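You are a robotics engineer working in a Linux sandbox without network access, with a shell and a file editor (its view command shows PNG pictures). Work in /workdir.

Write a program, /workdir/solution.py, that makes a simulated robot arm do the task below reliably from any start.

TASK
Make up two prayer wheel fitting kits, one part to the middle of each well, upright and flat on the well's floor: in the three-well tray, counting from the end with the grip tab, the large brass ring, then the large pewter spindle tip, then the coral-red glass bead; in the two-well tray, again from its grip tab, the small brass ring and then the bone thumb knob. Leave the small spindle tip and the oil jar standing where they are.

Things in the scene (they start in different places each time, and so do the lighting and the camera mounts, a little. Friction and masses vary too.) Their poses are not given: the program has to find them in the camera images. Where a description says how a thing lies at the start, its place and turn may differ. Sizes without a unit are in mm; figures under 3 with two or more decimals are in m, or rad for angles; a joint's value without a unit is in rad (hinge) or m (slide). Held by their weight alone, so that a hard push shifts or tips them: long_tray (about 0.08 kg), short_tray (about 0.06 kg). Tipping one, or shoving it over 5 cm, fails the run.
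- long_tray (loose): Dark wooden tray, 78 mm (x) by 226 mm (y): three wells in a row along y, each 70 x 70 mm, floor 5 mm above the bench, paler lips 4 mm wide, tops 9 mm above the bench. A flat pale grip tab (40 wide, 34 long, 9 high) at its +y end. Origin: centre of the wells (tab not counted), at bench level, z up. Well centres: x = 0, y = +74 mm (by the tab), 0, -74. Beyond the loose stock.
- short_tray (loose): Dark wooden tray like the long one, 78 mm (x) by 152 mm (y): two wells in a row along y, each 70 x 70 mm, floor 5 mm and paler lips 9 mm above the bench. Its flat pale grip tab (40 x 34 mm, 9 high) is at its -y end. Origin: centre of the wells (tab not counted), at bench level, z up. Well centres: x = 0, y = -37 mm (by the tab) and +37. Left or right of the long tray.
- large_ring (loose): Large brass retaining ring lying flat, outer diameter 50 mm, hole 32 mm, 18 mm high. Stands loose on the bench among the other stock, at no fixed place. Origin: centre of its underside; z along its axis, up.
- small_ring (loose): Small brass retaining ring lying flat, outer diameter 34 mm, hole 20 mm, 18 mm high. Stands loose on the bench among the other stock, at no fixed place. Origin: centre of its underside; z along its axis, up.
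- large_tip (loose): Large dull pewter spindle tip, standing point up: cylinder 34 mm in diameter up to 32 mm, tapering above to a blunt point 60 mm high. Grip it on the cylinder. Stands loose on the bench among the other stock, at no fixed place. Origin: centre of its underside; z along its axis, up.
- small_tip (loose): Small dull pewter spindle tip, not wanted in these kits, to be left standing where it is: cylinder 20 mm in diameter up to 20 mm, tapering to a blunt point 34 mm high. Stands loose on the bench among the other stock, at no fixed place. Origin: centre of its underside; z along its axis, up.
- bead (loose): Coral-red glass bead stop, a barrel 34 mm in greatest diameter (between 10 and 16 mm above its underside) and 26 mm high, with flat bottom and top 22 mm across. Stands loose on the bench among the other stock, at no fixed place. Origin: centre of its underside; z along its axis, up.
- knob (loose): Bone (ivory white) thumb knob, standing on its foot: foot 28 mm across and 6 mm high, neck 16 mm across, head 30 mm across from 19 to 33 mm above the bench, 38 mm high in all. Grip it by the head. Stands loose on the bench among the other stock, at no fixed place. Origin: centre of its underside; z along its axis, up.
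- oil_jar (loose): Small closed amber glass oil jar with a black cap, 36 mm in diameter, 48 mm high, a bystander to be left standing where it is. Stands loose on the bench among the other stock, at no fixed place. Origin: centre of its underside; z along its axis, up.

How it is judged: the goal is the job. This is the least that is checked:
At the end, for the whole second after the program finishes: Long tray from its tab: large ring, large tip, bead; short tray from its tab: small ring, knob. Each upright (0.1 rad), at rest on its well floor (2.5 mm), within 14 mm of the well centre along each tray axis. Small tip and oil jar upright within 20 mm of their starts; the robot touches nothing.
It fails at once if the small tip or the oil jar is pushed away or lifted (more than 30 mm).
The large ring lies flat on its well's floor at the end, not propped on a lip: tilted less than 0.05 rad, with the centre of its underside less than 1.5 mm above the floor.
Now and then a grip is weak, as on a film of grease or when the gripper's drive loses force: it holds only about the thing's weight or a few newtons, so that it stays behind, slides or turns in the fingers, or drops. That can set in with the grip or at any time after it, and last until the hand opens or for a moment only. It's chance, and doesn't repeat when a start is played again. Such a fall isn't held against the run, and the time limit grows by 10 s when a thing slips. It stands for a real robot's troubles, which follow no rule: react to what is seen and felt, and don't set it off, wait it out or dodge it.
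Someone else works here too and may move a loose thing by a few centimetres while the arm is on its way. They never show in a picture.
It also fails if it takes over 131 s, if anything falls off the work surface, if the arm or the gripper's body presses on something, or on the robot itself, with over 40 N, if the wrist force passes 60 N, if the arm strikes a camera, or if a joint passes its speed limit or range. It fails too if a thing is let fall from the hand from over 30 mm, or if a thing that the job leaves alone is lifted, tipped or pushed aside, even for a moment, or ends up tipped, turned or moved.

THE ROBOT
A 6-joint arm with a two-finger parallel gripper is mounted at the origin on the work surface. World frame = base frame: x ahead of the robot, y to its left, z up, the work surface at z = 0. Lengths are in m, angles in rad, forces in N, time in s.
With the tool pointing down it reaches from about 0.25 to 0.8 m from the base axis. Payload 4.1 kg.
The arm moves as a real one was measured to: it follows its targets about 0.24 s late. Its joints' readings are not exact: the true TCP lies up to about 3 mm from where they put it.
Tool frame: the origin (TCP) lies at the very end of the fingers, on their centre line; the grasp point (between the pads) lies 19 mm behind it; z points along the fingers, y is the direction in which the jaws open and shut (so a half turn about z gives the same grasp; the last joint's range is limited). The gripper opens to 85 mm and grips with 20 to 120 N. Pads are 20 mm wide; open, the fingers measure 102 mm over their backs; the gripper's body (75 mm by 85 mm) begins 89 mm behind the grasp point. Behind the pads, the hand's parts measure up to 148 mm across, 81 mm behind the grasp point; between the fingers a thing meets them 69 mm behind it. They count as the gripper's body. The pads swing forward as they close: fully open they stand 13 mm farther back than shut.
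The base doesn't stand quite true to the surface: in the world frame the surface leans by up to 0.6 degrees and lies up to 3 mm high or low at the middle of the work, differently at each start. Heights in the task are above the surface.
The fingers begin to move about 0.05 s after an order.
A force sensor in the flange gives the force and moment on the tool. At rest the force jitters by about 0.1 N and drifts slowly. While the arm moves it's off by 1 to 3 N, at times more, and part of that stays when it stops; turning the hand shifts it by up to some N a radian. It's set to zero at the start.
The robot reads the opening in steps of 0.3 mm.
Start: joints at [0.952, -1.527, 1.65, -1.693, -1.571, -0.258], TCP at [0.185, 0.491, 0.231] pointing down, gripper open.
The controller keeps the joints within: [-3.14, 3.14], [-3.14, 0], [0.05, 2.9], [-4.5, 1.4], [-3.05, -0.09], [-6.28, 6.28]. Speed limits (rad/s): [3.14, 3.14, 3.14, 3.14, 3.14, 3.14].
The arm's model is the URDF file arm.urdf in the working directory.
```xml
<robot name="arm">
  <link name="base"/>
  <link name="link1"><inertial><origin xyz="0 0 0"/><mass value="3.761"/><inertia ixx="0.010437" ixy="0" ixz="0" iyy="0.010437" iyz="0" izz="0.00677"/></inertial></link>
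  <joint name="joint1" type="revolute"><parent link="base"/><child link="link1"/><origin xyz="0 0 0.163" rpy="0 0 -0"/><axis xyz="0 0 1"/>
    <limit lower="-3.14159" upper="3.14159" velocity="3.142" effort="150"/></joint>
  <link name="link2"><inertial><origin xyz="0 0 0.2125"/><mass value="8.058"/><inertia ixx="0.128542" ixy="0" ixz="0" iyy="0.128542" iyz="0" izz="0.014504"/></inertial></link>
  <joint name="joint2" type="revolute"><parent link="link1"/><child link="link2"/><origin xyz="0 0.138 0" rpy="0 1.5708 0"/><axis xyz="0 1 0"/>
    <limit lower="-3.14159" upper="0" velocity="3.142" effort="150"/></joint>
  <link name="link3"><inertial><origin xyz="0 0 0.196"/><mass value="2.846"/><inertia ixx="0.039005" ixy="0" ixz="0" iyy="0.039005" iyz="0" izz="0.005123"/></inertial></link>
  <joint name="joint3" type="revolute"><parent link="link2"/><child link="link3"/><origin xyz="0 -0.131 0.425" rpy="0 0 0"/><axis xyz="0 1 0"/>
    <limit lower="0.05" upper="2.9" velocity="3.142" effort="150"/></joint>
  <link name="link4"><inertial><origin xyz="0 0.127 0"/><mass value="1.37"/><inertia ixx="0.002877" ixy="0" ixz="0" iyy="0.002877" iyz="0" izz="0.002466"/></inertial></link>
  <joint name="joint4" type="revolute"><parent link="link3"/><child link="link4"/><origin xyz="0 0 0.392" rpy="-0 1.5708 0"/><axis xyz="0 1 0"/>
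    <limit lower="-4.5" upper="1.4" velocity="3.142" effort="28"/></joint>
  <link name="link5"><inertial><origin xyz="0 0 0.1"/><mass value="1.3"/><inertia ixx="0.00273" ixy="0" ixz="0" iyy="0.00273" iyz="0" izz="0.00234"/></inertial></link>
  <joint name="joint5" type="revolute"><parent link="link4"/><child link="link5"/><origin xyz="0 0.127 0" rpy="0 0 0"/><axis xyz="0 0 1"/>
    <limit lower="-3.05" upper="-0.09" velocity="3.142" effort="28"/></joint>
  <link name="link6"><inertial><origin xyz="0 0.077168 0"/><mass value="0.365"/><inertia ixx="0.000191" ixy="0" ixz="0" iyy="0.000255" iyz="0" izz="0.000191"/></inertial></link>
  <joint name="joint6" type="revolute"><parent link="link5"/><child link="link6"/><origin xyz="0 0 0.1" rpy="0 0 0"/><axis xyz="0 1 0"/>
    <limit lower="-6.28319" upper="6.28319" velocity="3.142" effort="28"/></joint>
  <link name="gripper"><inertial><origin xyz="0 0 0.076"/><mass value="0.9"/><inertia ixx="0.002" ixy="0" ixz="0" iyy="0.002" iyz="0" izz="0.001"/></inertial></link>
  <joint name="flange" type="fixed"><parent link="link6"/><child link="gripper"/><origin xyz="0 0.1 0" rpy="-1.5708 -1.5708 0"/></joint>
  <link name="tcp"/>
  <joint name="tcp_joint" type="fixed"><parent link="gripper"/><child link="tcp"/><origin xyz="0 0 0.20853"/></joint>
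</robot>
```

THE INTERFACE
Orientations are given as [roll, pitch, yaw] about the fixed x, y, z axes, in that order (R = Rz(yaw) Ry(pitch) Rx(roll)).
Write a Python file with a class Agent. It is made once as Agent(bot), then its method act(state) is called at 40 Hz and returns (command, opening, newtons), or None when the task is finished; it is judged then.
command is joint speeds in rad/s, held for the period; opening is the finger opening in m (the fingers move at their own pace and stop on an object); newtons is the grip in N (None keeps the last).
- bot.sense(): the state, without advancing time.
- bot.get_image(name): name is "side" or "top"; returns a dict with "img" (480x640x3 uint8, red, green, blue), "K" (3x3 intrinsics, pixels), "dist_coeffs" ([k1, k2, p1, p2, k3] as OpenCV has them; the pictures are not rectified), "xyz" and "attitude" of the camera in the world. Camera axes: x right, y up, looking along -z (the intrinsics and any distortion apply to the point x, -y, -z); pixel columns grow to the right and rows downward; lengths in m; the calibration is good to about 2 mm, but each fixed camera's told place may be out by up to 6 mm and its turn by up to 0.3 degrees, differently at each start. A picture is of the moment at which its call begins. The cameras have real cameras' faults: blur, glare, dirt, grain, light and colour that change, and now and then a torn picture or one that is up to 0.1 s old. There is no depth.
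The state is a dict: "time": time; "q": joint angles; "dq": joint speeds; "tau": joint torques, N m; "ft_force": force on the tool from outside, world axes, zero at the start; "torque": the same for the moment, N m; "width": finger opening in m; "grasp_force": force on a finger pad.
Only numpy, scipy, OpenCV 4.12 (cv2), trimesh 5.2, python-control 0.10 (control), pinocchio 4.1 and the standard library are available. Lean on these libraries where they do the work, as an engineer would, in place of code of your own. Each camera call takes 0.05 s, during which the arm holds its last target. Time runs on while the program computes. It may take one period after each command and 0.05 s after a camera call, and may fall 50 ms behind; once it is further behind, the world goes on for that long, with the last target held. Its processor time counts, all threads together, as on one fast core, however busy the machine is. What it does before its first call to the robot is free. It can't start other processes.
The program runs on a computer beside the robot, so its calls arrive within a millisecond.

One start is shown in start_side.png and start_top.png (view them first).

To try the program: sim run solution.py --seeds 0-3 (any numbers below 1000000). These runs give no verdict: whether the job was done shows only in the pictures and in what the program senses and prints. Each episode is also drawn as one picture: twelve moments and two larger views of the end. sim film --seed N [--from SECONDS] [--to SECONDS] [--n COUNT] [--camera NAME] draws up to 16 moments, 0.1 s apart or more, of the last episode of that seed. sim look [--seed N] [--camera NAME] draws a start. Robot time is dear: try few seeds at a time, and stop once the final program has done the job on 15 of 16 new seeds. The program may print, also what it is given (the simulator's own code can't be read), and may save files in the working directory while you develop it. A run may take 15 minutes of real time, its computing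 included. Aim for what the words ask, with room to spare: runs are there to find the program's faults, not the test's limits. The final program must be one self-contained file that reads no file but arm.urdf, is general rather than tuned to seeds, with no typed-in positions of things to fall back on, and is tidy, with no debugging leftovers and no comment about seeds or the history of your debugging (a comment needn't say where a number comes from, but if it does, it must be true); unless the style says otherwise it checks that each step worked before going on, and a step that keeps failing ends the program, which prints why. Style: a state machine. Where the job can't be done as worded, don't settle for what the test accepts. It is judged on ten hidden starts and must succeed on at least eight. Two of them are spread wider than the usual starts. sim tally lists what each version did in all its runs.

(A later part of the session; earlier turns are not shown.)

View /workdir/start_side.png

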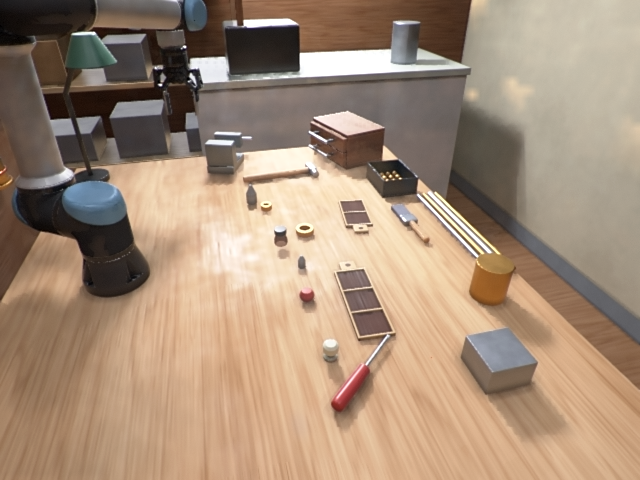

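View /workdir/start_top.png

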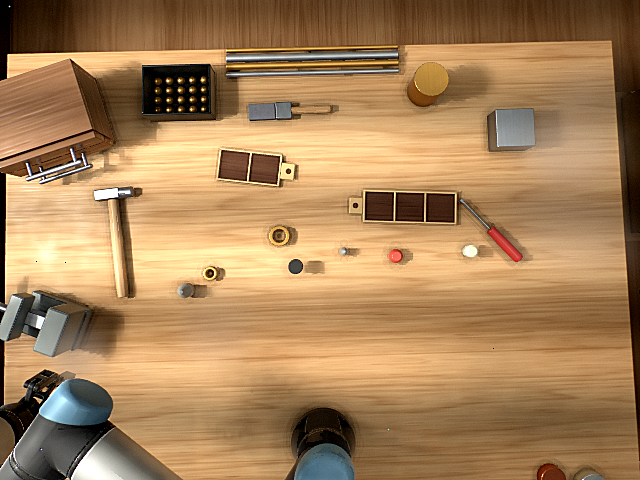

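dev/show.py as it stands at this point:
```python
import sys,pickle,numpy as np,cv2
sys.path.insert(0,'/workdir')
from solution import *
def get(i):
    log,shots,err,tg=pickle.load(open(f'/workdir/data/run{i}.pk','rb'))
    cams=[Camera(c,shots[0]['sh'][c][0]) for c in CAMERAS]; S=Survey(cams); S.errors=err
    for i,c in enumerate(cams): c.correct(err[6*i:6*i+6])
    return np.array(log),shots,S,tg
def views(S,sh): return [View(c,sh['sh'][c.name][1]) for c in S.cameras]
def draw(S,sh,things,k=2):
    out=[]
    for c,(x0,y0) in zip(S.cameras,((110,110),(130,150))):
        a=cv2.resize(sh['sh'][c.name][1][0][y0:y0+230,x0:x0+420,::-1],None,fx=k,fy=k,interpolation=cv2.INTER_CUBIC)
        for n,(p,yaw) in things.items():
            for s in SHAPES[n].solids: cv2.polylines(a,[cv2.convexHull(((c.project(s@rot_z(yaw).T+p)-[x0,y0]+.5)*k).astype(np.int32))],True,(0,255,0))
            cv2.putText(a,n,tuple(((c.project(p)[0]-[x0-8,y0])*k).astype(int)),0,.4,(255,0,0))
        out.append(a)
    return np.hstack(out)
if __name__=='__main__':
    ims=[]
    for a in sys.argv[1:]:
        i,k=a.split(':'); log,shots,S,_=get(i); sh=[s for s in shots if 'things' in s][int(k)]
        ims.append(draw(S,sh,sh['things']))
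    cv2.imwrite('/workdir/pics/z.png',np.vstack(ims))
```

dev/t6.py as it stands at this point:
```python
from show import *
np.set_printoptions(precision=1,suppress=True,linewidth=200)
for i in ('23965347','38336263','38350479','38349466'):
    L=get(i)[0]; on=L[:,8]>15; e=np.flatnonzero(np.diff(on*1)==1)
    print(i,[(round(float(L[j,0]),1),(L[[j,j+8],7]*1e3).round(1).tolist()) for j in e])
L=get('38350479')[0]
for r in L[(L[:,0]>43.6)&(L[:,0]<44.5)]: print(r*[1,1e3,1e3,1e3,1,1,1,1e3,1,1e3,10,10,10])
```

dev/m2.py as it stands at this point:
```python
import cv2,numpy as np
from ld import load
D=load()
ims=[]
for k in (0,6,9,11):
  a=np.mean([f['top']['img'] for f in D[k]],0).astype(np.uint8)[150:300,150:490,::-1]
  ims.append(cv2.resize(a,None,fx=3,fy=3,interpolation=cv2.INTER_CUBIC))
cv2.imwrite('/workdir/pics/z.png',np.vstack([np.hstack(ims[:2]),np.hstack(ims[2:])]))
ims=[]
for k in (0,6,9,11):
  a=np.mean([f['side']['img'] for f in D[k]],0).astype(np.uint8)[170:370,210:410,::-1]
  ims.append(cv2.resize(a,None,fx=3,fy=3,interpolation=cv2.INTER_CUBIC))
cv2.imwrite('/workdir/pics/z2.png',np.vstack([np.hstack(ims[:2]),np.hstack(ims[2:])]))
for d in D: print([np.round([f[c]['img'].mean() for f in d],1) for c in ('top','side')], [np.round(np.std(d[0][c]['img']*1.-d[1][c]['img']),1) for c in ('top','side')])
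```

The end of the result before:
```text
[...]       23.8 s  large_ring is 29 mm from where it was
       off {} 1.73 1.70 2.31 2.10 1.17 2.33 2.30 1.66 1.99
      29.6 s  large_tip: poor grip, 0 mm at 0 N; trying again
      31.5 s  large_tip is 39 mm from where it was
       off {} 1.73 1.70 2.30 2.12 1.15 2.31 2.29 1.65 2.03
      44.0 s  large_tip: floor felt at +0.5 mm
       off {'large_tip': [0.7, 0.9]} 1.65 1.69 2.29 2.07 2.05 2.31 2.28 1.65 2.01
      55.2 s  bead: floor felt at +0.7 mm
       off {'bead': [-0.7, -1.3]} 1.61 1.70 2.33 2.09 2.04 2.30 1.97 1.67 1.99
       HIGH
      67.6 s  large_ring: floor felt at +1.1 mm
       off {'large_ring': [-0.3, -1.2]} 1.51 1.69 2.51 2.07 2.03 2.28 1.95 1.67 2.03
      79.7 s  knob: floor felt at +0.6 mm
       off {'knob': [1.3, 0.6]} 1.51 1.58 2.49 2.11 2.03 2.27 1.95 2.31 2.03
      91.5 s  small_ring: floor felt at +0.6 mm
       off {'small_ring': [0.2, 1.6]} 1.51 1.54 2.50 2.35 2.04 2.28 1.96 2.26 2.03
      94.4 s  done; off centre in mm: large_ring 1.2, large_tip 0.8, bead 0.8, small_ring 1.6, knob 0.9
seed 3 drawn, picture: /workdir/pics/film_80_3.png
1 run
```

```bash
cd /workdir; sim run dev/rec.py --seeds 4-11 | grep -v -e drawn -e " cal " -e printed | cut -c1-220
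```

```text
seed 4: ran (85.18 s, 3.2 s of it while the program computed)
  peaks (forces smoothed over 0.04 s; joint_speed as a share of its limit): {'wrist_N': 12.99, 'joint_speed': 0.7}
    ID 37470311
       off {} 1.44 1.82 2.29 2.22 2.22 2.50 1.98 1.79 2.20
      30.4 s  bead: floor felt at +0.4 mm
       off {'bead': [0.0, 1.8]} 1.46 1.82 2.29 2.22 2.20 2.50 1.90 1.75 2.18
       HIGH
      43.1 s  large_tip: floor felt at +0.3 mm
       off {'large_tip': [-0.4, 0.8]} 1.46 1.82 2.30 2.19 2.12 2.48 1.80 1.73 2.19
      55.0 s  small_ring: floor felt at +5.1 mm
       off {'small_ring': [-0.7, 1.2]} 1.45 1.76 2.31 2.73 2.15 2.47 1.81 1.80 2.19
      69.5 s  knob: floor felt at +0.6 mm
       off {'knob': [-0.8, 0.8]} 1.47 1.66 2.31 2.67 2.20 2.49 1.80 2.56 2.18
      81.1 s  large_ring: floor felt at +0.5 mm
       off {'large_ring': [-0.4, -1.2]} 1.41 1.67 2.56 2.64 2.02 2.48 1.82 2.53 2.19
      83.9 s  done; off centre in mm: large_ring 1.2, large_tip 0.0, bead 1.8, small_ring 1.3, knob 0.4
seed 5: ran (89.6 s, 3.35 s of it while the program computed)
  peaks (forces smoothed over 0.04 s; joint_speed as a share of its limit): {'wrist_N': 10.44, 'joint_speed': 0.55}
    ID 37451744
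       off {} 1.66 1.61 1.89 2.23 2.12 2.28 2.32 2.25 2.32
      33.7 s  large_tip: floor felt at +0.3 mm
       off {'large_tip': [0.0, 0.0]} 1.59 1.63 1.90 2.21 2.21 2.27 2.31 2.21 2.30
      47.0 s  large_ring: floor felt at +0.5 mm
       off {'large_ring': [0.8, 0.1]} 1.52 1.64 2.65 2.21 2.14 2.26 2.32 2.25 2.33
      59.9 s  knob: floor felt at +0.0 mm
       off {'knob': [1.9, -0.5]} 1.53 1.55 2.64 2.21 2.13 2.27 2.31 1.94 2.35
      72.3 s  bead: floor felt at +0.1 mm
       off {'bead': [-0.4, 0.3]} 1.48 1.54 2.64 2.20 2.14 2.27 2.10 1.92 2.34
      85.4 s  small_ring: floor felt at +0.4 mm
       off {'small_ring': [2.2, 0.3]} 1.48 1.49 2.64 2.45 2.15 2.38 2.08 1.92 2.35
      88.3 s  done; off centre in mm: large_ring 0.4, large_tip 0.8, bead 0.4, small_ring 2.2, knob 1.9
seed 6: ran (84.6 s, 3.45 s of it while the program computed)
  peaks (forces smoothed over 0.04 s; joint_speed as a share of its limit): {'wrist_N': 12.03, 'joint_speed': 0.53}
    ID 37463932
       off {} 1.74 1.72 2.10 2.17 2.20 1.80 2.22 1.83 2.27
      32.6 s  large_tip: floor felt at +0.1 mm
       off {'large_tip': [-0.4, 1.4]} 1.60 1.71 2.19 2.18 2.27 1.81 2.24 1.81 2.29
       HIGH
      44.5 s  bead: floor felt at +0.2 mm
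       off {'bead': [0.8, 1.2]} 1.56 1.71 2.28 2.15 2.21 1.84 1.98 1.82 2.29
      57.5 s  small_ring: floor felt at +0.6 mm
       off {'small_ring': [0.3, -0.9]} 1.59 1.70 2.30 2.24 2.23 1.83 1.99 1.87 1.98
      68.3 s  large_ring: floor felt at +0.5 mm
       off {'large_ring': [0.8, 0.4]} 1.52 1.70 2.52 2.28 2.34 1.80 1.99 1.83 2.20
      80.6 s  knob: floor felt at +0.1 mm
       off {'knob': [-0.7, 0.9]} 1.53 1.59 2.48 2.28 2.34 1.92 1.98 2.25 2.01
      83.3 s  done; off centre in mm: large_ring 0.8, large_tip 1.4, bead 1.2, small_ring 0.5, knob 0.9
seed 7: ran (85.46 s, 3.56 s of it while the program computed)
  peaks (forces smoothed over 0.04 s; joint_speed as a share of its limit): {'wrist_N': 11.0, 'joint_speed': 0.55}
    ID 37464688
       off {} 1.65 1.81 2.17 2.13 2.11 2.25 2.24 2.29 2.15
      30.7 s  bead: floor felt at +0.2 mm
       off {'bead': [-0.6, 1.9]} 1.65 1.83 2.17 2.15 2.14 2.24 1.94 2.27 2.15
      44.0 s  large_tip: floor felt at +0.1 mm
       off {'large_tip': [-0.3, 0.8]} 1.54 1.83 2.18 2.14 2.30 2.24 1.88 2.27 2.14
      56.1 s  large_ring: floor felt at +0.5 mm
       off {'large_ring': [0.1, 0.8]} 1.43 1.83 2.44 2.16 2.35 2.28 1.87 2.27 2.15
      69.2 s  knob: floor felt at +0.5 mm
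       off {'knob': [0.7, -0.9]} 1.42 1.72 2.43 2.13 2.34 2.25 1.86 2.56 2.15
      81.3 s  small_ring: floor felt at +0.2 mm
       off {'small_ring': [0.3, -0.8]} 1.42 1.66 2.43 2.41 2.30 2.31 1.84 2.53 2.17
      84.2 s  done; off centre in mm: large_ring 0.8, large_tip 1.2, bead 1.5, small_ring 0.8, knob 0.4
seed 8: ran (81.62 s, 3.32 s of it while the program computed)
  peaks (forces smoothed over 0.04 s; joint_speed as a share of its limit): {'wrist_N': 12.65, 'joint_speed': 0.56}; upsets: ['large_ring was moved 16 mm at 5.1 s']
    ID 50129071
      21.8 s  large_ring is 24 mm from where it was
       off {} 1.75 1.80 2.22 2.31 2.18 2.14 2.26 2.27 2.08
      31.2 s  knob: floor felt at +0.2 mm
       off {'knob': [1.1, -0.6]} 1.77 1.67 2.19 2.31 2.29 2.13 2.21 2.62 2.03
      42.2 s  bead: floor felt at +0.2 mm
       off {'bead': [0.4, 0.4]} 1.74 1.66 2.23 2.34 2.29 2.12 1.59 2.61 2.06
      53.9 s  small_ring: floor felt at +0.4 mm
       off {'small_ring': [1.0, -1.0]} 1.73 1.61 2.29 2.52 2.29 2.15 1.58 2.60 2.03
      66.7 s  large_tip: floor felt at +0.2 mm
       off {'large_tip': [1.2, 0.8]} 1.61 1.61 2.21 2.50 2.63 2.23 1.61 2.62 2.05
      77.4 s  large_ring: floor felt at +0.6 mm
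       off {'large_ring': [0.8, 0.8]} 1.47 1.59 2.32 2.48 2.63 2.24 1.68 2.58 2.07
      80.3 s  done; off centre in mm: large_ring 0.8, large_tip 2.0, bead 0.4, small_ring 1.0, knob 1.1
seed 9: ran (99.75 s, 3.95 s of it while the program computed)
  peaks (forces smoothed over 0.04 s; joint_speed as a share of its limit): {'wrist_N': 11.74, 'joint_speed': 0.55}; upsets: ['large_ring was moved 22 mm at 9.8 s']
    ID 50514237
      22.2 s  large_ring is 19 mm from where it was
       off {} 1.54 1.55 1.95 1.86 1.80 2.08 1.83 0.86 1.97
      29.1 s  large_tip: it slid in the fingers; trying again
       off {} 1.54 1.56 2.02 1.91 1.83 2.03 1.82 0.91 2.05
      41.4 s  large_tip: floor felt at +0.3 mm
       off {'large_tip': [0.7, 0.5]} 1.50 1.57 1.99 1.92 1.62 2.09 1.85 1.04 2.05
      52.3 s  bead: floor felt at +0.3 mm
       off {'bead': [0.7, 0.9]} 1.45 1.57 2.02 1.94 1.69 2.09 1.54 0.96 2.06
      59.4 s  large_ring: it slipped out; trying again
       off {} 1.45 1.57 2.06 1.99 1.66 2.04 1.52 0.96 2.05
      71.2 s  large_ring: floor felt at +0.2 mm
       off {'large_ring': [0.1, 0.2]} 1.38 1.59 1.80 1.97 1.50 2.07 1.50 0.98 2.08
      84.7 s  knob: floor felt at +0.6 mm
       off {'knob': [0.8, -0.8]} 1.38 1.52 1.82 1.95 1.48 2.08 1.49 2.20 2.08
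      95.8 s  small_ring: floor felt at +0.4 mm
       off {'small_ring': [0.4, -0.8]} 1.38 1.59 1.85 2.51 1.49 2.09 1.50 2.24 2.06
      98.5 s  done; off centre in mm: large_ring 0.6, large_tip 1.1, bead 1.4, small_ring 0.8, knob 0.4
seed 10: ran (87.86 s, 3.31 s of it while the program computed)
  peaks (forces smoothed over 0.04 s; joint_speed as a share of its limit): {'wrist_N': 10.46, 'joint_speed': 0.57}
    ID 50767843
       off {} 1.84 1.65 2.24 1.71 2.46 2.59 2.07 2.33 1.97
      32.9 s  knob: floor felt at -0.1 mm
       off {'knob': [0.8, -1.8]} 1.86 1.56 2.21 1.79 2.47 2.55 2.03 2.11 1.98
      45.6 s  bead: floor felt at +0.4 mm
       off {'bead': [-0.5, 0.8]} 1.80 1.59 2.27 1.73 2.46 2.56 2.16 2.10 1.96
      59.0 s  large_tip: floor felt at +0.0 mm
       off {'large_tip': [-1.2, -0.5]} 1.68 1.58 2.19 1.69 2.23 2.56 2.17 2.10 1.94
      71.8 s  large_ring: floor felt at +0.4 mm
       off {'large_ring': [0.4, 0.4]} 1.59 1.60 2.67 1.75 2.38 2.54 2.15 2.10 1.96
      83.6 s  small_ring: floor felt at +0.1 mm
       off {'small_ring': [0.8, 0.3]} 1.58 1.53 2.66 2.45 2.37 2.57 2.15 2.11 1.99
      86.6 s  done; off centre in mm: large_ring 0.0, large_tip 0.8, bead 1.2, small_ring 0.8, knob 1.5
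seed 11: ran (87.88 s, 3.38 s of it while the program computed)
  peaks (forces smoothed over 0.04 s; joint_speed as a share of its limit): {'wrist_N': 11.32, 'joint_speed': 0.66}
    ID 50803693
       off {} 1.30 1.71 2.06 1.78 1.88 1.47 1.70 1.93 1.98
      35.7 s  bead: floor felt at +0.2 mm
       off {'bead': [-0.3, 1.8]} 1.29 1.72 2.05 1.84 1.86 1.52 1.74 1.93 1.97
      48.0 s  large_ring: floor felt at +0.6 mm
       off {'large_ring': [0.5, -0.3]} 1.28 1.72 2.36 1.86 1.84 1.53 1.77 1.91 1.99
      59.7 s  small_ring: floor felt at +0.2 mm
       off {'small_ring': [1.8, -0.2]} 1.29 1.67 2.45 2.31 1.93 1.57 1.76 1.98 1.97
      72.2 s  large_tip: floor felt at +0.3 mm
       off {'large_tip': [2.6, 0.4]} 1.29 1.68 2.21 2.30 1.75 1.61 1.88 1.90 2.04
      83.8 s  knob: floor felt at +0.4 mm
       off {'knob': [1.1, 0.9]} 1.29 1.62 2.25 2.36 1.79 1.63 1.90 1.99 2.06
      86.6 s  done; off centre in mm: large_ring 0.8, large_tip 2.9, bead 2.1, small_ring 1.7, knob 1.1
8 run
```

```bash
cd /workdir; cat > dev/ends.py <<'E'
import sys,glob,cv2,numpy as np,os
ims=[]
for s in sys.argv[1:]:
    f=max(glob.glob(f'/workdir/pics/film_*_{s}.png'),key=os.path.getmtime); a=cv2.imread(f)
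    a=np.hstack([a[675+110:675+310,110:490],a[675+140:675+340,800:1040]]); cv2.putText(a,s,(3,16),0,.6,(0,255,0),2); ims.append(a)
while len(ims)%2: ims.append(ims[0]*0)
a=np.vstack([np.hstack(ims[i:i+2]) for i in range(0,len(ims),2)])
cv2.imwrite('/workdir/pics/z.png',cv2.resize(a,None,fx=1.5,fy=1.5,interpolation=cv2.INTER_CUBIC))
E
python3 dev/ends.py 4 5 6 7 8 9 10 11
cat > dev/t6.py <<'E'
from show import *
np.set_printoptions(precision=1,suppress=True,linewidth=200)
for i,a,b in (('50514237',27,29.2),('50514237',57.6,59.3),('37470311',49.3,54)):
  L=get(i)[0]; print()
  for r in L[(L[:,0]>a)&(L[:,0]<b)][::(4 if b-a<3 else 10)]: print((r*[1,1e3,1e3,1e3,1,1,1,1e3,1,1e3,10,10,10])[:9])
for i,t in (('38336263',11.6),('38335920',10.8),('23953835',15.7),('50129071',5.1),('50514237',9.8)):
  L,sh,_,_=get(i); p=[s for s in sh if 'things' in s][0]['things']['large_ring'][0]; r=L[np.abs(L[:,0]-t).argmin()]; print((r[1:4]-p)*1e3)
E
python3 dev/t6.py
```

View /workdir/pics/z.png

```text

[ 27.  520.8  32.9  36.7  -2.    0.5   5.8  26.4   7.7]
[ 27.1 520.8  32.9  40.8  -1.    0.3   5.5  22.7   7.6]
[ 27.2 520.8  32.9  42.9  -1.5   0.5   5.1  21.    7.6]
[ 27.3 520.8  32.9  43.9  -1.8   0.7   5.6  20.1   7.6]
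[ 27.4 520.8  32.9  44.3  -1.    0.6   5.2  19.5   7.6]
[ 27.5 520.8  32.9  44.5  -0.8   0.7   5.3  19.5   7.6]
[ 27.6 520.8  32.9  44.6  -0.7   0.5   5.2  19.2   7.6]
[ 27.7 520.8  32.9  44.6  -0.8   0.7   5.1  19.2   7.6]
[ 27.8 520.8  32.9  44.7  -0.6   0.6   5.2  19.2   7.6]
[ 27.9 520.8  32.9  44.7  -0.7   0.5   5.1  19.2   7.6]
[ 28.  520.8  32.9  44.7  -0.7   0.6   5.2  19.2   7.6]
[ 28.1 520.8  32.9  44.7  -0.8   0.6   5.3  19.2   7.6]
[ 28.2 520.8  32.9  44.7  -0.7   0.6   5.3  19.2   7.6]
[ 28.3 520.8  32.9  44.7  -0.7   0.8   5.4  19.2   7.6]
[ 28.4 520.8  32.9  44.7  -0.5   0.7   5.3  19.2   7.6]
[ 28.5 520.8  32.9  44.7  -0.7   0.7   5.4  19.2   7.6]
[ 28.6 520.8  32.9  44.7  -0.6   0.7   5.2  19.2   7.6]
[ 28.7 520.8  32.9  44.7  -0.5   0.8   5.5  19.2   7.6]
[ 28.8 520.8  32.9  44.6  -0.8   0.5   5.9  19.2   7.8]
[ 28.9 520.9  32.9  44.4  -1.8   0.5   8.   19.2   9.3]
[ 29.  520.9  32.9  44.   -2.8   0.6  10.6  19.2  12.5]
[ 29.1 520.7  32.9  44.3   0.    0.6   3.4  20.1   4.9]

[ 57.6 446.5 -39.8   6.4   0.2   0.4  -0.5  74.    0. ]
[ 57.7 446.5 -39.8   5.   -0.2   0.9  -0.1  74.    0. ]
[ 57.8 446.5 -39.8   4.4  -0.1   0.6  -0.   74.    0. ]
[ 57.9 446.5 -39.8   4.2  -0.1   0.6  -0.2  60.6   0. ]
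[ 58.  446.9 -39.9   4.4  -1.6   1.7  13.5  47.9  24.1]
[ 58.1 447.  -39.9   4.5  -1.7   1.3   9.8  47.9  24.4]
[ 58.2 447.  -40.    4.5   1.2   0.    1.8  47.1  23.2]
[ 58.3 446.6 -39.8   4.1   0.4   0.8  -0.1  48.2   6.4]
[ 58.4 446.5 -39.8   4.2   0.2   0.7  -1.   48.2   6.3]
[ 58.5 446.4 -39.8   5.6  -0.2   1.   -1.3  48.2   9.7]
[ 58.6 446.4 -39.8   9.1  -0.3   0.7  -1.6  47.9   9.8]
[ 58.7 446.5 -39.8  14.4   0.4   0.5  -0.9  47.6   9.8]
[ 58.8 446.6 -39.8  20.4  -0.5   0.6  -0.6  27.8   0. ]
[ 58.9 446.7 -39.9  25.1   0.1   0.4  -0.3   3.7   0. ]
[ 59.  446.7 -39.8  27.7  -0.2   0.6  -0.3   0.    0. ]
[ 59.1 446.6 -39.8  28.9  -0.2   0.3  -0.8   0.    0. ]
[ 59.2 446.6 -39.8  29.4   0.1   0.6  -0.7   0.    0. ]

[ 49.3 407.5 111.3  20.    0.8  -0.5  -0.5  30.7  24.8]
[ 49.6 407.6 111.3  31.5   1.5  -0.3  -0.6  30.7  24.8]
[ 49.8 407.8 111.1  34.2   0.6  -0.5  -0.6  30.7  24.8]
[ 50.1 411.6 109.2  34.6   0.4  -0.7  -0.3  30.7  24.8]
[ 50.3 423.7 102.8  34.6   0.    0.1  -0.7  30.7  24.8]
[ 50.6 445.9  89.6  34.7   0.6  -0.1  -0.6  29.8  31.6]
[ 50.8 476.7  67.6  34.7   0.7  -0.3  -1.   29.8  31.6]
[ 51.1 512.   35.5  34.6   1.   -0.9   0.3  29.8  31.6]
[ 51.3 546.7  -6.3  34.5   1.5   0.6  -0.   29.8  31.6]
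[ 51.6 576.5 -55.4  34.4   2.3  -0.6   0.2  29.8  31.6]
[  51.8  599.  -107.3   34.2    2.1   -1.     0.3   29.8   31.6]
[  52.1  613.8 -155.9   34.     2.9   -0.7    0.2   29.8   31.6]
[  52.3  622.4 -195.1   33.9    2.3   -1.    -0.6   29.8   31.6]
[  52.6  626.5 -220.8   33.8    1.9   -0.7   -0.2   29.8   31.6]
[  52.8  628.1 -233.    33.7    2.5   -0.7   -0.5   29.8   31.6]
[  53.3  628.6 -236.4   33.7    2.1   -0.6   -0.2   29.8   31.6]
[  53.5  628.6 -236.5   30.3    2.3   -0.8    0.3   29.8   31.6]
[  53.8  628.6 -236.5   28.2    2.1   -0.8   -0.6   29.8   31.6]
[-185.8  -46.7   77.2]
[-114.7  246.7   77.5]
[147.6 222.1  82.6]
[-153.9   69.5   74.5]
[ 45.3 189.9  78.7]
```

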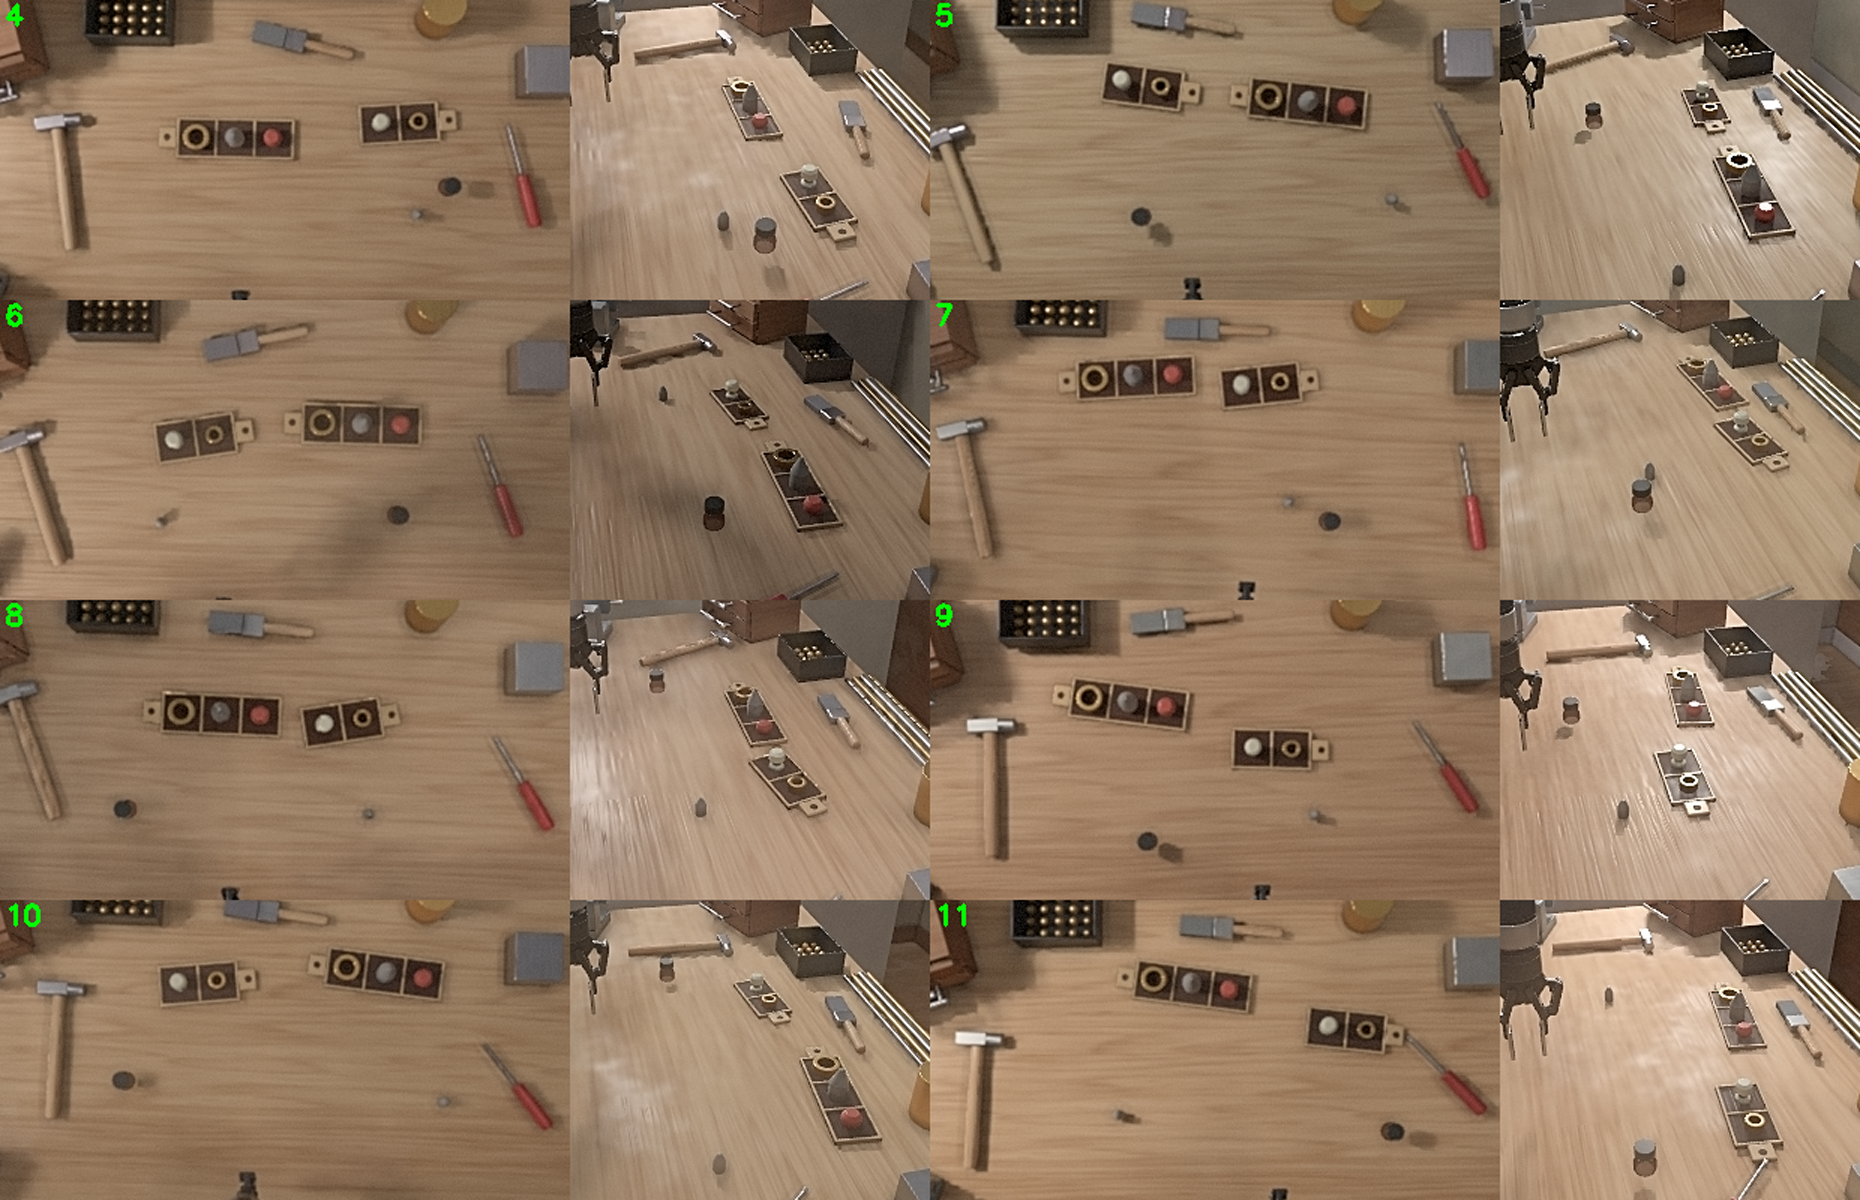

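```bash
cd /workdir; sed -n '90,140p' solution.py; echo ...; sed -n '/^def distance_to/,$p' solution.py; sim tally
```

```text
    tray: str
    well: float      # along the tray's y
    width: float     # of the part where it is gripped
    tips: float      # height of the fingertips on the part
    shoulder: float  # height at which that width ends


JOBS = {
    "large_ring": Job("long_tray", 74 * MM, 50 * MM, 7 * MM, 18 * MM),
    "large_tip": Job("long_tray", 0.0, 34 * MM, 10 * MM, 32 * MM),
    "bead": Job("long_tray", -74 * MM, 34 * MM, 6 * MM, 16 * MM),
    "small_ring": Job("short_tray", -37 * MM, 34 * MM, 6 * MM, 18 * MM),
    "knob": Job("short_tray", 37 * MM, 30 * MM, 16 * MM, 33 * MM),
}

PAD_WIDTH, FINGER_THICKNESS = 20 * MM, 8.5 * MM


def pad_setback(opening):
    """How far behind the TCP the fingers end."""
    return 13 * MM * (max(opening, 0) / 0.085) ** 2.7


def fingers(opening):
    """The two bare finger blades, in the tool frame."""
    inner, outer, end = opening / 2 / MM, (opening / 2 + FINGER_THICKNESS) / MM, -pad_setback(opening) / MM
    return Shape("plain", [box((-10, 10), (s * inner, s * outer), (end - 48, end)) for s in (-1, 1)])

#LOOKS
LOOKS = {
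    "brass":  {"top":  [ 1.67, -0.33, -0.25,  0.01, -0.28, -0.31, -0.22,  0.77],
               "side": [ 0.96,  0.07, -0.17,  0.07, -0.13, -0.05,  0.00,  0.28]},
    "pewter": {"top":  [ 1.09, -0.32, -0.38, -0.17, -0.13,  0.32,  0.43, -0.15],
               "side": [ 1.92,  0.32, -0.28, -0.14, -0.14,  0.17, -0.25, -0.21]},
    "coral":  {"top":  [ 1.46, -0.22, -0.25, -0.05,  0.54, -0.16, -0.10, -0.02],
               "side": [ 0.69,  0.13, -0.08, -0.03,  0.30, -0.03, -0.07, -0.15]},
    "bone":   {"top":  [ 1.50, -0.02, -0.10,  0.50, -0.17,  0.10,  0.84, -0.09],
               "side": [ 0.31,  0.09, -0.20, -0.19, -0.05, -0.29, -0.17,  0.09]},
    "jar":    {"top":  [ 1.25,  0.40,  0.10, -0.02, -0.08,  0.38, -0.09, -0.03],
               "side": [ 0.89,  0.17,  0.04,  0.00,  0.06,  0.01,  0.02, -0.01]},
    "tray": dict.fromkeys(CAMERAS, [0.9, 0.45, 0, 0, 0, 0, 0, 0]),
    "plain": dict.fromkeys(CAMERAS, [1.5, 0, 0, 0, 0, 0, 0, 0]),
}
#END

# ---------------------------------------------------------------- seeing

class Camera:
    """A camera as told, with a correction to its mount."""

    def __init__(self, name, shot):
...
def distance_to(name, seen, points):
    """Distance in plan from points to the edge of a thing; zero or less inside it."""
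    offset = np.asarray(points)[..., :2] - seen.place[:2]
    if name in PARTS:
        return np.linalg.norm(offset, axis=-1) - PARTS[name].radius
    local = offset @ rot_z(seen.yaw)[:2, :2]
    tab = TRAYS[name].marks[0][:, :2]
    boxes = (((0, 0), (39 * MM, np.abs(tab[:, 1]).min())), (tab.mean(0), np.ptp(tab, axis=0) / 2))
    return np.min([np.linalg.norm(np.maximum(np.abs(local - centre) - half, 0), axis=-1)
                   for centre, half in boxes], axis=0)


def assign(options):
    """One sighting for each part, with the best total score and no two parts overlapping."""
    names = list(options)
    kept = []
    for name in names:
        distinct = []
        for s in sorted(options[name], key=lambda s: -s.score):
            if len(distinct) < 5 and all(np.linalg.norm(s.place - d.place) > 12 * MM for d in distinct):
                distinct.append(s)
        kept.append(distinct + [Sighting(0.0, np.full(3, np.nan))])  # the last stands for "not seen"
    index = np.ix_(*[range(len(k)) for k in kept])
    total = sum(np.array([s.score for s in k], np.float32)[i] for k, i in zip(kept, index))
    for a, b in itertools.combinations(range(len(names)), 2):
        gaps = np.array([[np.linalg.norm((s.place - t.place)[:2]) for t in kept[b]] for s in kept[a]])
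        clash = gaps < PARTS[names[a]].radius + PARTS[names[b]].radius - 6 * MM
        total -= np.float32(10 * clash)[index[a], index[b]]
    choice = np.unravel_index(total.argmax(), total.shape)
    return {name: k[i] for name, k, i in zip(names, kept, choice)}


# ---------------------------------------------------------------- moving

PERIOD = 0.025
JAWS_ALONG_X = np.pi / 2


def pointing_down(yaw, tilt=0.0):
    """The tool's turn; tilt leans the fingers toward the tool's x about the jaws' axis."""
    return Rotation.from_euler("ZY", [yaw, -tilt]).as_matrix() @ np.diag([1.0, -1.0, -1.0])


def nearest_half_turn(yaw, to):
    return to + (yaw - to + np.pi / 2) % np.pi - np.pi / 2


def bezier(start, via, end, u):
    return (1 - u) ** 2 * start + 2 * u * (1 - u) * via + u ** 2 * end


class Arm:
    """Cartesian motion. The motions are generators of joint speeds, one for each period."""

    MAX_JOINT_SPEED = 2.4

    def __init__(self):
        self.model = pin.buildModelFromUrdf("arm.urdf")
        self.data = self.model.createData()
        self.tcp = self.model.getFrameId("tcp")
        self.state = None
        self.target = None  # the joint target: the sum of the speeds sent
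        self.opening = 0.06

    def sense(self, state):
        self.state = state
        if self.target is None:
            self.target = np.array(state["q"], float)

    def forward(self, q):
        pin.framesForwardKinematics(self.model, self.data, np.asarray(q, float))
        frame = self.data.oMf[self.tcp]
        return frame.translation.copy(), frame.rotation.copy()

    def pose(self):
        return self.forward(self.state["q"])

    def goal(self):
        return self.forward(self.target)

    def step_to(self, place, turn):
        q = self.target.copy()
        for _ in range(3):
            p, r = self.forward(q)
            jacobian = pin.computeFrameJacobian(self.model, self.data, q, self.tcp, pin.LOCAL_WORLD_ALIGNED)
            error = np.r_[place - p, pin.log3(turn @ r.T)]
            q += np.linalg.solve(jacobian.T @ jacobian + 1e-6 * np.eye(6), jacobian.T @ error)
        speeds = (q - self.target) / PERIOD
        speeds /= max(1.0, np.abs(speeds).max() / self.MAX_JOINT_SPEED)
        self.target += speeds * PERIOD
        return speeds

    def move(self, end, turn=None, speed=0.35, via=None, abort=lambda: False):
        """A smooth move, straight or curved toward via. Returns False if it was aborted."""
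        start, first = self.goal()
        end = np.asarray(end, float)
        via = (start + end) / 2 if via is None else via
        spin = np.zeros(3) if turn is None else pin.log3(turn @ first.T)
        length = np.linalg.norm(np.diff(bezier(start, via, end, np.linspace(0, 1, 9)[:, None]), axis=0), axis=1).sum()
        seconds = max(length / speed, np.sqrt(length / speed), np.linalg.norm(spin) / 1.1, 0.1)
        for t in np.linspace(0, 1, int(seconds / PERIOD) + 2)[1:]:
            if abort():
                return False
            u = t ** 3 * (10 - 15 * t + 6 * t * t)
            yield self.step_to(bezier(start, via, end, u), pin.exp3(u * spin) @ first)
        return True

    def move_to_height(self, z, **options):
        return (yield from self.move(np.r_[self.goal()[0][:2], z], **options))

    def wait(self, seconds, until=lambda: False):
        for _ in range(round(seconds / PERIOD)):
            if until():
                return True
            yield np.zeros(6)
        return until()

    def settle(self, within=0.4 * MM):
        """Wait for the lagging arm to reach its target."""
        return (yield from self.wait(1.2, lambda: np.linalg.norm(self.pose()[0] - self.goal()[0]) < within))

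    def set_opening(self, opening):
        self.opening = opening
        return (yield from self.wait(1.0, lambda: abs(self.state["width"] - opening) < 1.2 * MM))

    def feel_down(self, expected, lowest):
        """Descend until something is felt, slowly near the expected height. Returns that place or None."""
        place, turn = self.goal()
        level = self.state["ft_force"][2]
        while self.pose()[0][2] > lowest:
            push = self.state["ft_force"][2] - level
            if push > 2.5:
                felt = self.pose()[0]
                # The target is ahead of the arm: snatch it back, then return it to the surface.
                for rise in (2.5, 2.5, 1.0, 0.1):
                    yield self.step_to(np.r_[place[:2], felt[2] + rise * MM], turn)
                return felt
            level += 0.08 * push
            place[2] -= PERIOD * (4 * MM if place[2] < expected else 9 * MM)
            yield self.step_to(place, turn)
        return None


# ---------------------------------------------------------------- the job

MIN_TRAY_SCORE = 0.45    # in one camera; a clear match scores about 1
MIN_PART_SCORE = 0.75    # in both cameras; a clear match scores about 2
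MIN_FINGER_SCORE = 0.3
TRAVEL_HEIGHT = 78 * MM  # fingertips above the tallest thing
PARK_RADIUS = 0.27       # from here the arm hides nothing from either camera
GRIP_NEWTONS = 25.0
CENTRED = 5 * MM
MAX_TRIES = 4
TIME_LIMIT = 131.0


class State(Enum):
    FIND = auto()
    CALIBRATE = auto()
    LOOK = auto()
    CHOOSE = auto()
    APPROACH = auto()
    GRASP = auto()
    CARRY = auto()
    LOWER = auto()
    RELEASE = auto()
    SLIPPED = auto()
    DONE = auto()
    FAILED = auto()


class Agent:
    def __init__(self, bot):
        self.bot = bot
        self.arm = Arm()
        self.survey = None
        self.views = None      # from the last look with the arm out of the way
        self.things = {}       # name -> Sighting
        self.part = None       # the one being handled
        self.held_width = None
        self.lost = set()      # parts that may be anywhere
        self.empty = []        # places where the fingers closed on nothing
        self.doubted = set()   # things a look was already repeated for
        self.tries = Counter()
        self.machine = self.run()

    def act(self, state):
        self.arm.sense(state)
        speeds = next(self.machine, None)
        return None if speeds is None else (speeds, self.arm.opening, GRIP_NEWTONS)

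    def run(self):
        handlers = {
            State.FIND: self.find, State.CALIBRATE: self.calibrate, State.LOOK: self.look,
            State.CHOOSE: self.choose, State.APPROACH: self.approach, State.GRASP: self.grasp,
            State.CARRY: self.carry, State.LOWER: self.lower, State.RELEASE: self.release,
            State.SLIPPED: self.slipped,
        }
        state = State.FIND
        while state in handlers:
            state = yield from handlers[state]()

    def say(self, text):
        print(f"{self.arm.state['time']:6.1f} s  {text}")

    def retry(self, step, reason, state):
        """Go on to state, unless this step has failed too often."""
        self.tries[step] += 1
        if self.tries[step] >= MAX_TRIES:
            self.say(f"giving up on {step}: {reason}")
            return State.FAILED
        self.say(f"{step}: {reason}; trying again")
        return state

    # ---- looking

    def photograph(self, count):
        """A view from each camera, averaged over some frames against grain, flicker and tears."""
        shots = [[self.bot.get_image(name) for name in CAMERAS] for _ in range(count)]
        if self.survey is None:
            self.survey = Survey([Camera(name, shot) for name, shot in zip(CAMERAS, shots[0])])
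        return [View(camera, [pair[i]["img"] for pair in shots]) for i, camera in enumerate(self.survey.cameras)]

    @property
    def trays(self):
        return {name: self.things[name] for name in TRAYS}

    def others(self, kinds):
        return {name: self.things[name] for name in kinds if name != self.part}

    def well(self, part):
        job = JOBS[part]
        seen = self.things[job.tray]
        return self.survey.on_bench(seen.place + rot_z(seen.yaw) @ [0, job.well, 0], FLOOR)

    def off_centre(self, part):
        """From the middle of its well, along the tray's axes."""
        return ((self.things[part].place - self.well(part)) @ rot_z(self.things[JOBS[part].tray].yaw))[:2]

    def disturbed(self, names):
        """Those of the things that no camera still sees where they were at the last look."""
        pairs = list(zip(self.photograph(2), self.views))
        moved = [name for name in names
                 if not any(now.still_shows(then, SHAPES[name], self.things[name]) for now, then in pairs)]
        fresh = [name for name in moved if name not in self.doubted]
        self.doubted.update(fresh)
        return fresh

    # ---- planning

    def room(self, points, kinds):
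        """Distance in plan from each point to the nearest other thing of those kinds."""
        return np.min([distance_to(name, seen, points) for name, seen in self.others(kinds).items()], axis=0)

    def plan_fingers(self, part, place, favoured, gaps):
        """The yaw and opening that leave the fingers most room about a part: (merit, yaw, opening)."""
        on_tray = place[2] - self.survey.on_bench(place)[2] > FLOOR / 2
        kinds = [name for name in (PARTS if on_tray else SHAPES) if name != part]
        top = self.views[0]
        clutter = np.hypot(*top.edges)
        plans = []
        for gap, turn in itertools.product(gaps, np.linspace(-np.pi / 2, np.pi / 2, 25)):
            reach = JOBS[part].width / 2 + gap
            corners = itertools.product(np.linspace(-0.5, 0.5, 5) * PAD_WIDTH,
                                        np.outer((-1, 1), reach + np.linspace(0, FINGER_THICKNESS, 3)).flat, [0])
            points = place + np.array(list(corners)) @ rot_z(favoured + turn).T
            room = min(distance_to(name, self.things[name], points).min() for name in kinds)
            column, row = np.round(top.camera.project(points)).astype(int).T
            merit = min(room, 16 * MM) + 0.6 * gap - 3 * MM * abs(turn) - 10 * MM * clutter[row, column].mean()
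            plans.append((merit, favoured + turn, 2 * reach))
        return max(plans)

    def plan_grasp(self, part):
        return self.plan_fingers(part, self.things[part].place, JAWS_ALONG_X, (12 * MM, 9 * MM, 6 * MM))

    def plan_route(self, start, end):
        """The via point of the shortest curve that passes the other parts well clear, or None."""
        sweep = np.hypot(JOBS[self.part].width / 2 + FINGER_THICKNESS, PAD_WIDTH / 2)
        vias = (start + end)[:2] / 2 + square(0.24, 0.02)
        paths = bezier(start[:2], vias[:, None], end[:2], np.linspace(0, 1, 50)[:, None])
        clear = np.ones(len(vias), bool)
        for name, seen in self.others(PARTS).items():
            gaps = distance_to(name, seen, paths)
            needed = min(sweep + 14 * MM, max(sweep + 3 * MM, min(gaps[0, 0], gaps[0, -1]) - MM))
            clear &= gaps.min(1) >= needed
        # Tools and boxes lie about the edges of the bench, so stay among the known things.
        known = np.array([seen.place[:2] for seen in self.things.values()] + [start[:2], end[:2]])
        clear &= np.all((paths >= known.min(0) - [0.04, 0.005]) & (paths <= known.max(0) + 0.005), axis=(1, 2))
        clear &= np.linalg.norm(paths, axis=2).min(1) > PARK_RADIUS
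        if not clear.any():
            return None
        length = np.linalg.norm(np.diff(paths, axis=1), axis=2).sum(1)
        via = vias[clear][(length + 0.05 * np.linalg.norm(vias - vias.mean(0), axis=1))[clear].argmin()]
        return np.r_[via, (start[2] + end[2]) / 2]

    # ---- motions

    def travel_height(self, xy):
        hanging = JOBS[self.part].tips if self.held_width else 0.0
        return self.survey.on_bench(xy, TRAVEL_HEIGHT + hanging)[2]

    def fly_to(self, xy, turn, **options):
        """Rise above everything, then cross the bench."""
        here = self.arm.goal()[0]
        if here[2] < self.travel_height(here) - 8 * MM:
            if not (yield from self.arm.move_to_height(self.travel_height(here), **options)):
                return False
            yield from self.arm.settle(12 * MM)
        return (yield from self.arm.move(np.r_[xy[:2], self.travel_height(xy)], turn, **options))

    def show_fingers(self, xy):
        """Lean the hand so that both cameras see its fingers."""
        arm = self.arm
        yield from self.fly_to(np.array(xy), pointing_down(0.0, 0.5))
        yield from arm.set_opening(50 * MM)
        yield from arm.settle()
        yield from arm.wait(0.1)
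        self.survey.sight_fingers(self.photograph(3), *arm.pose(), arm.state["width"])

    def lost_grip(self):
        return self.arm.state["width"] < self.held_width - 3 * MM

    # ---- states

    def find(self):
        """Find everything from the start pose, and align the cameras with each other."""
        yield from self.arm.wait(0.1)
        self.views = views = self.photograph(5)
        survey = self.survey
        survey.ties.clear()
        self.things = {}
        for name, shape in TRAYS.items():
            self.things[name] = seen = survey.find_tray(views[0], shape, self.things)
            if seen.score < MIN_TRAY_SCORE:
                return self.retry("finding", f"{name} not seen", State.FIND)
            survey.tie(views, shape, seen, 30 * MM)
        survey.adjust()
        for name, seen in self.trays.items():
            self.things[name] = survey.locate_tray(views, TRAYS[name], seen, 16 * MM)
        parts = assign({name: [s for s in survey.candidates(views, shape, self.trays, slack=3)
                               if self.room(s.place, TRAYS) > 5 * MM] for name, shape in PARTS.items()})
        for name, seen in parts.items():
            if seen.score < MIN_PART_SCORE:
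                return self.retry("finding", f"{name} not seen", State.FIND)
            survey.tie(views, PARTS[name], seen, 8 * MM)
        survey.adjust()
        self.things.update(parts)
        return State.CALIBRATE

    def calibrate(self):
        """Show the fingers to the cameras on each side, and feel the bench's height in three places."""
        arm, survey = self.arm, self.survey
        survey.targets.clear()
        survey.touches.clear()
        yield from self.show_fingers([0.32, 0.24])
        for wanted in ([0.40, 0.22], [0.60, 0.0], [0.40, -0.22]):
            spots = wanted + square(0.1, 0.01)
            merit = 4 * np.minimum(self.room(spots, SHAPES), 0.075) - np.linalg.norm(spots - wanted, axis=1)
            spot = survey.on_bench(spots[merit.argmax()])
            arm.opening = 0.0
            yield from self.fly_to(spot, pointing_down(0.0))
            yield from arm.move_to_height(spot[2] + 11 * MM, speed=0.2)
            yield from arm.settle(1.5 * MM)
            felt = yield from arm.feel_down(spot[2] + 7 * MM, spot[2] - 12 * MM)
            if felt is None:
                return self.retry("calibrating", "the bench was not felt", State.CALIBRATE)
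            survey.touches.append(felt)
        yield from self.show_fingers([0.32, -0.24])
        if len(survey.targets) < 2:
            return self.retry("calibrating", "the fingers were not seen", State.CALIBRATE)
        survey.adjust()
        return State.LOOK

    def look(self):
        """Draw back out of the cameras' way and bring every thing's place up to date."""
        arm, survey = self.arm, self.survey
        bearing = np.clip(np.arctan2(*arm.goal()[0][1::-1]), -0.5, 0.5)
        yield from self.fly_to(PARK_RADIUS * np.array([np.cos(bearing), np.sin(bearing)]), pointing_down(JAWS_ALONG_X))
        yield from arm.settle(8 * MM)
        self.views = views = self.photograph(4)
        before = dict(self.things)
        for name, seen in self.trays.items():
            seen = survey.locate_tray(views, TRAYS[name], replace(seen, place=survey.on_bench(seen.place)), 60 * MM)
            if seen.score < 2 * MIN_TRAY_SCORE:
                return self.retry("looking", f"{name} not seen", State.LOOK)
            self.things[name] = seen
        options = {}
        for name, shape in PARTS.items():
            if self.held_width and name == self.part:
                continue
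            last = None if name in self.lost else self.things[name].place
            options[name] = survey.candidates(views, shape, self.trays, last)
            for s in options[name]:  # most things stay where they were
                s.score += 0.3 * (last is not None and np.linalg.norm(s.place - last) < 14 * MM)
                s.score -= 0.5 * any(np.linalg.norm(s.place - place) < 20 * MM for place in self.empty)
        for name, seen in assign(options).items():
            if seen.score < MIN_PART_SCORE:
                self.lost.add(name)
                return self.retry("looking", f"{name} not seen", State.LOOK)
            self.things[name] = survey.locate(views, PARTS[name], seen, 4 * MM)
            self.lost.discard(name)
        for name, seen in self.things.items():
            shift = np.linalg.norm((seen.place - before[name].place)[:2])
            if shift > 15 * MM:
                self.say(f"{name} is {shift / MM:.0f} mm from where it was")
                self.doubted.discard(name)
        self.tries["looking"] = 0
        return State.CARRY if self.held_width else State.CHOOSE

    def choose(self):
        """Take next the part, of those not yet in the middle of their wells, that is freest to grip."""
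        yield from self.arm.wait(PERIOD)
        errors = {part: np.abs(self.off_centre(part)).max() for part in JOBS}
        waiting = [part for part in JOBS if errors[part] > CENTRED]
        if not waiting:
            self.say("done; off centre in mm: " + ", ".join(f"{p} {e / MM:.1f}" for p, e in errors.items()))
            return State.DONE
        self.part = max(waiting, key=lambda part: self.plan_grasp(part)[0])
        return State.APPROACH

    def approach(self):
        """Hover over the part and make sure that nothing there was moved meanwhile."""
        place = self.things[self.part].place
        _, yaw, self.arm.opening = self.plan_grasp(self.part)
        yield from self.fly_to(place, pointing_down(yaw))
        yield from self.arm.settle(2 * MM)
        near = [name for name, seen in self.things.items() if distance_to(name, seen, place) < 80 * MM]
        moved = self.disturbed(near)
        if moved:
            self.say(f"not sure of {', '.join(moved)}; looking again")
            return State.LOOK
        return State.GRASP

    def grasp(self):
        arm, job = self.arm, JOBS[self.part]
        height = self.things[self.part].place[2] + job.tips - pad_setback(job.width)
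        level = arm.state["ft_force"][2]
        blocked = lambda: arm.state["ft_force"][2] - level > 6
        yield from arm.move_to_height(height, speed=0.08, abort=blocked)
        if blocked() or not (yield from arm.settle(0.7 * MM)):
            yield from arm.move_to_height(arm.pose()[0][2] + 5 * MM, speed=1.0)
            return self.retry(self.part, "the fingers met something on the way down", State.LOOK)
        free = arm.opening
        arm.opening = 0.0
        yield from arm.wait(1.0, lambda: arm.state["grasp_force"] > GRIP_NEWTONS / 2)
        yield from arm.wait(0.2)
        width, force = arm.state["width"], arm.state["grasp_force"]
        if not job.width - 5.5 * MM < width < job.width + 2 * MM or force < GRIP_NEWTONS / 2:  # pads yield
            if width < 3 * MM:
                self.empty.append(self.things[self.part].place)
                self.lost.add(self.part)
            yield from arm.set_opening(free)
            return self.retry(self.part, f"poor grip, {width / MM:.0f} mm at {force:.0f} N", State.LOOK)
        self.held_width = width
        return State.CARRY

    def carry(self):
        """Take the part to above its well: low, so that a slip does no harm, if there is a way."""
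        arm, job = self.arm, JOBS[self.part]
        well = self.well(self.part)
        start, turn = arm.goal()
        yaw = self.plan_fingers(self.part, well, self.things[job.tray].yaw + JAWS_ALONG_X, [8 * MM])[1]
        turn = pointing_down(nearest_half_turn(yaw, np.arctan2(turn[1, 0], turn[0, 0])))
        # High enough to clear the lips even if the part slides as far as it can.
        low = LIP + 4 * MM + job.shoulder
        start, end = self.survey.on_bench(start, low), self.survey.on_bench(well, low)
        via = self.plan_route(start, end) if arm.goal()[0][2] < start[2] else None
        if via is None:
            held = yield from self.fly_to(well, turn, speed=0.2, abort=self.lost_grip)
        else:
            held = ((yield from arm.move(start, speed=0.06, abort=self.lost_grip))
                    and (yield from arm.settle(5 * MM))
                    and (yield from arm.move(end, turn, speed=0.13, via=via, abort=self.lost_grip)))
        yield from arm.settle(1.5 * MM)
        if not held or self.lost_grip():
            return State.SLIPPED
        if self.disturbed([job.tray]):
            self.say(f"not sure of {job.tray}; looking again")
            return State.LOOK
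        return State.LOWER

    def lower(self):
        arm, job = self.arm, JOBS[self.part]
        well = self.well(self.part)
        yield from arm.move_to_height(well[2] + job.shoulder + 3 * MM, speed=0.1)
        yield from arm.settle(2 * MM)
        height = well[2] + job.tips - pad_setback(job.width)
        felt = yield from arm.feel_down(height + 1.5 * MM, height - 6 * MM)
        if self.lost_grip():
            return State.SLIPPED
        self.say(f"{self.part}: floor " + ("not felt" if felt is None else f"felt at {(felt[2] - height) / MM:+.1f} mm"))
        self.things[self.part] = Sighting(0.0, well)
        return State.RELEASE

    def release(self):
        self.held_width = None
        self.doubted.clear()
        yield from self.arm.wait(0.1)
        if not (yield from self.arm.set_opening(JOBS[self.part].width + 16 * MM)):
            return self.retry(self.part, "the fingers did not open", State.RELEASE)
        return State.LOOK

    def slipped(self):
        """The part has slid or gone. Put down whatever is still between the fingers."""
        arm = self.arm
        yield from arm.wait(0.3)
        yield from arm.settle()
        self.lost.add(self.part)
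        if arm.state["width"] > 3 * MM:
            lowest = self.survey.resting(arm.pose()[0], self.trays)[2] + JOBS[self.part].tips
            yield from arm.feel_down(lowest + 2 * MM, lowest)
            return self.retry(self.part, "it slid in the fingers", State.RELEASE)
        self.held_width = None
        return self.retry(self.part, "it slipped out", State.LOOK)
version 1, dev/grab.py: 64 runs, on seeds 0-23,100-139; peak wrist force 0 N, highest fall 0 mm, largest shift of a thing to be left alone 0 mm
version 2, dev/probe.py: 1 runs, on seeds 1; peak wrist force 61 N, highest fall 0 mm, largest shift of a thing to be left alone 0 mm
version 3, dev/probe.py: 1 runs, on seeds 1; peak wrist force 9 N, highest fall 0 mm, largest shift of a thing to be left alone 0 mm
version 4, dev/rec.py: 22 runs, on seeds 1-11; peak wrist force 75 N, highest fall 0 mm, largest shift of a thing to be left alone 0 mm
The program as it stands hasn't run.
```

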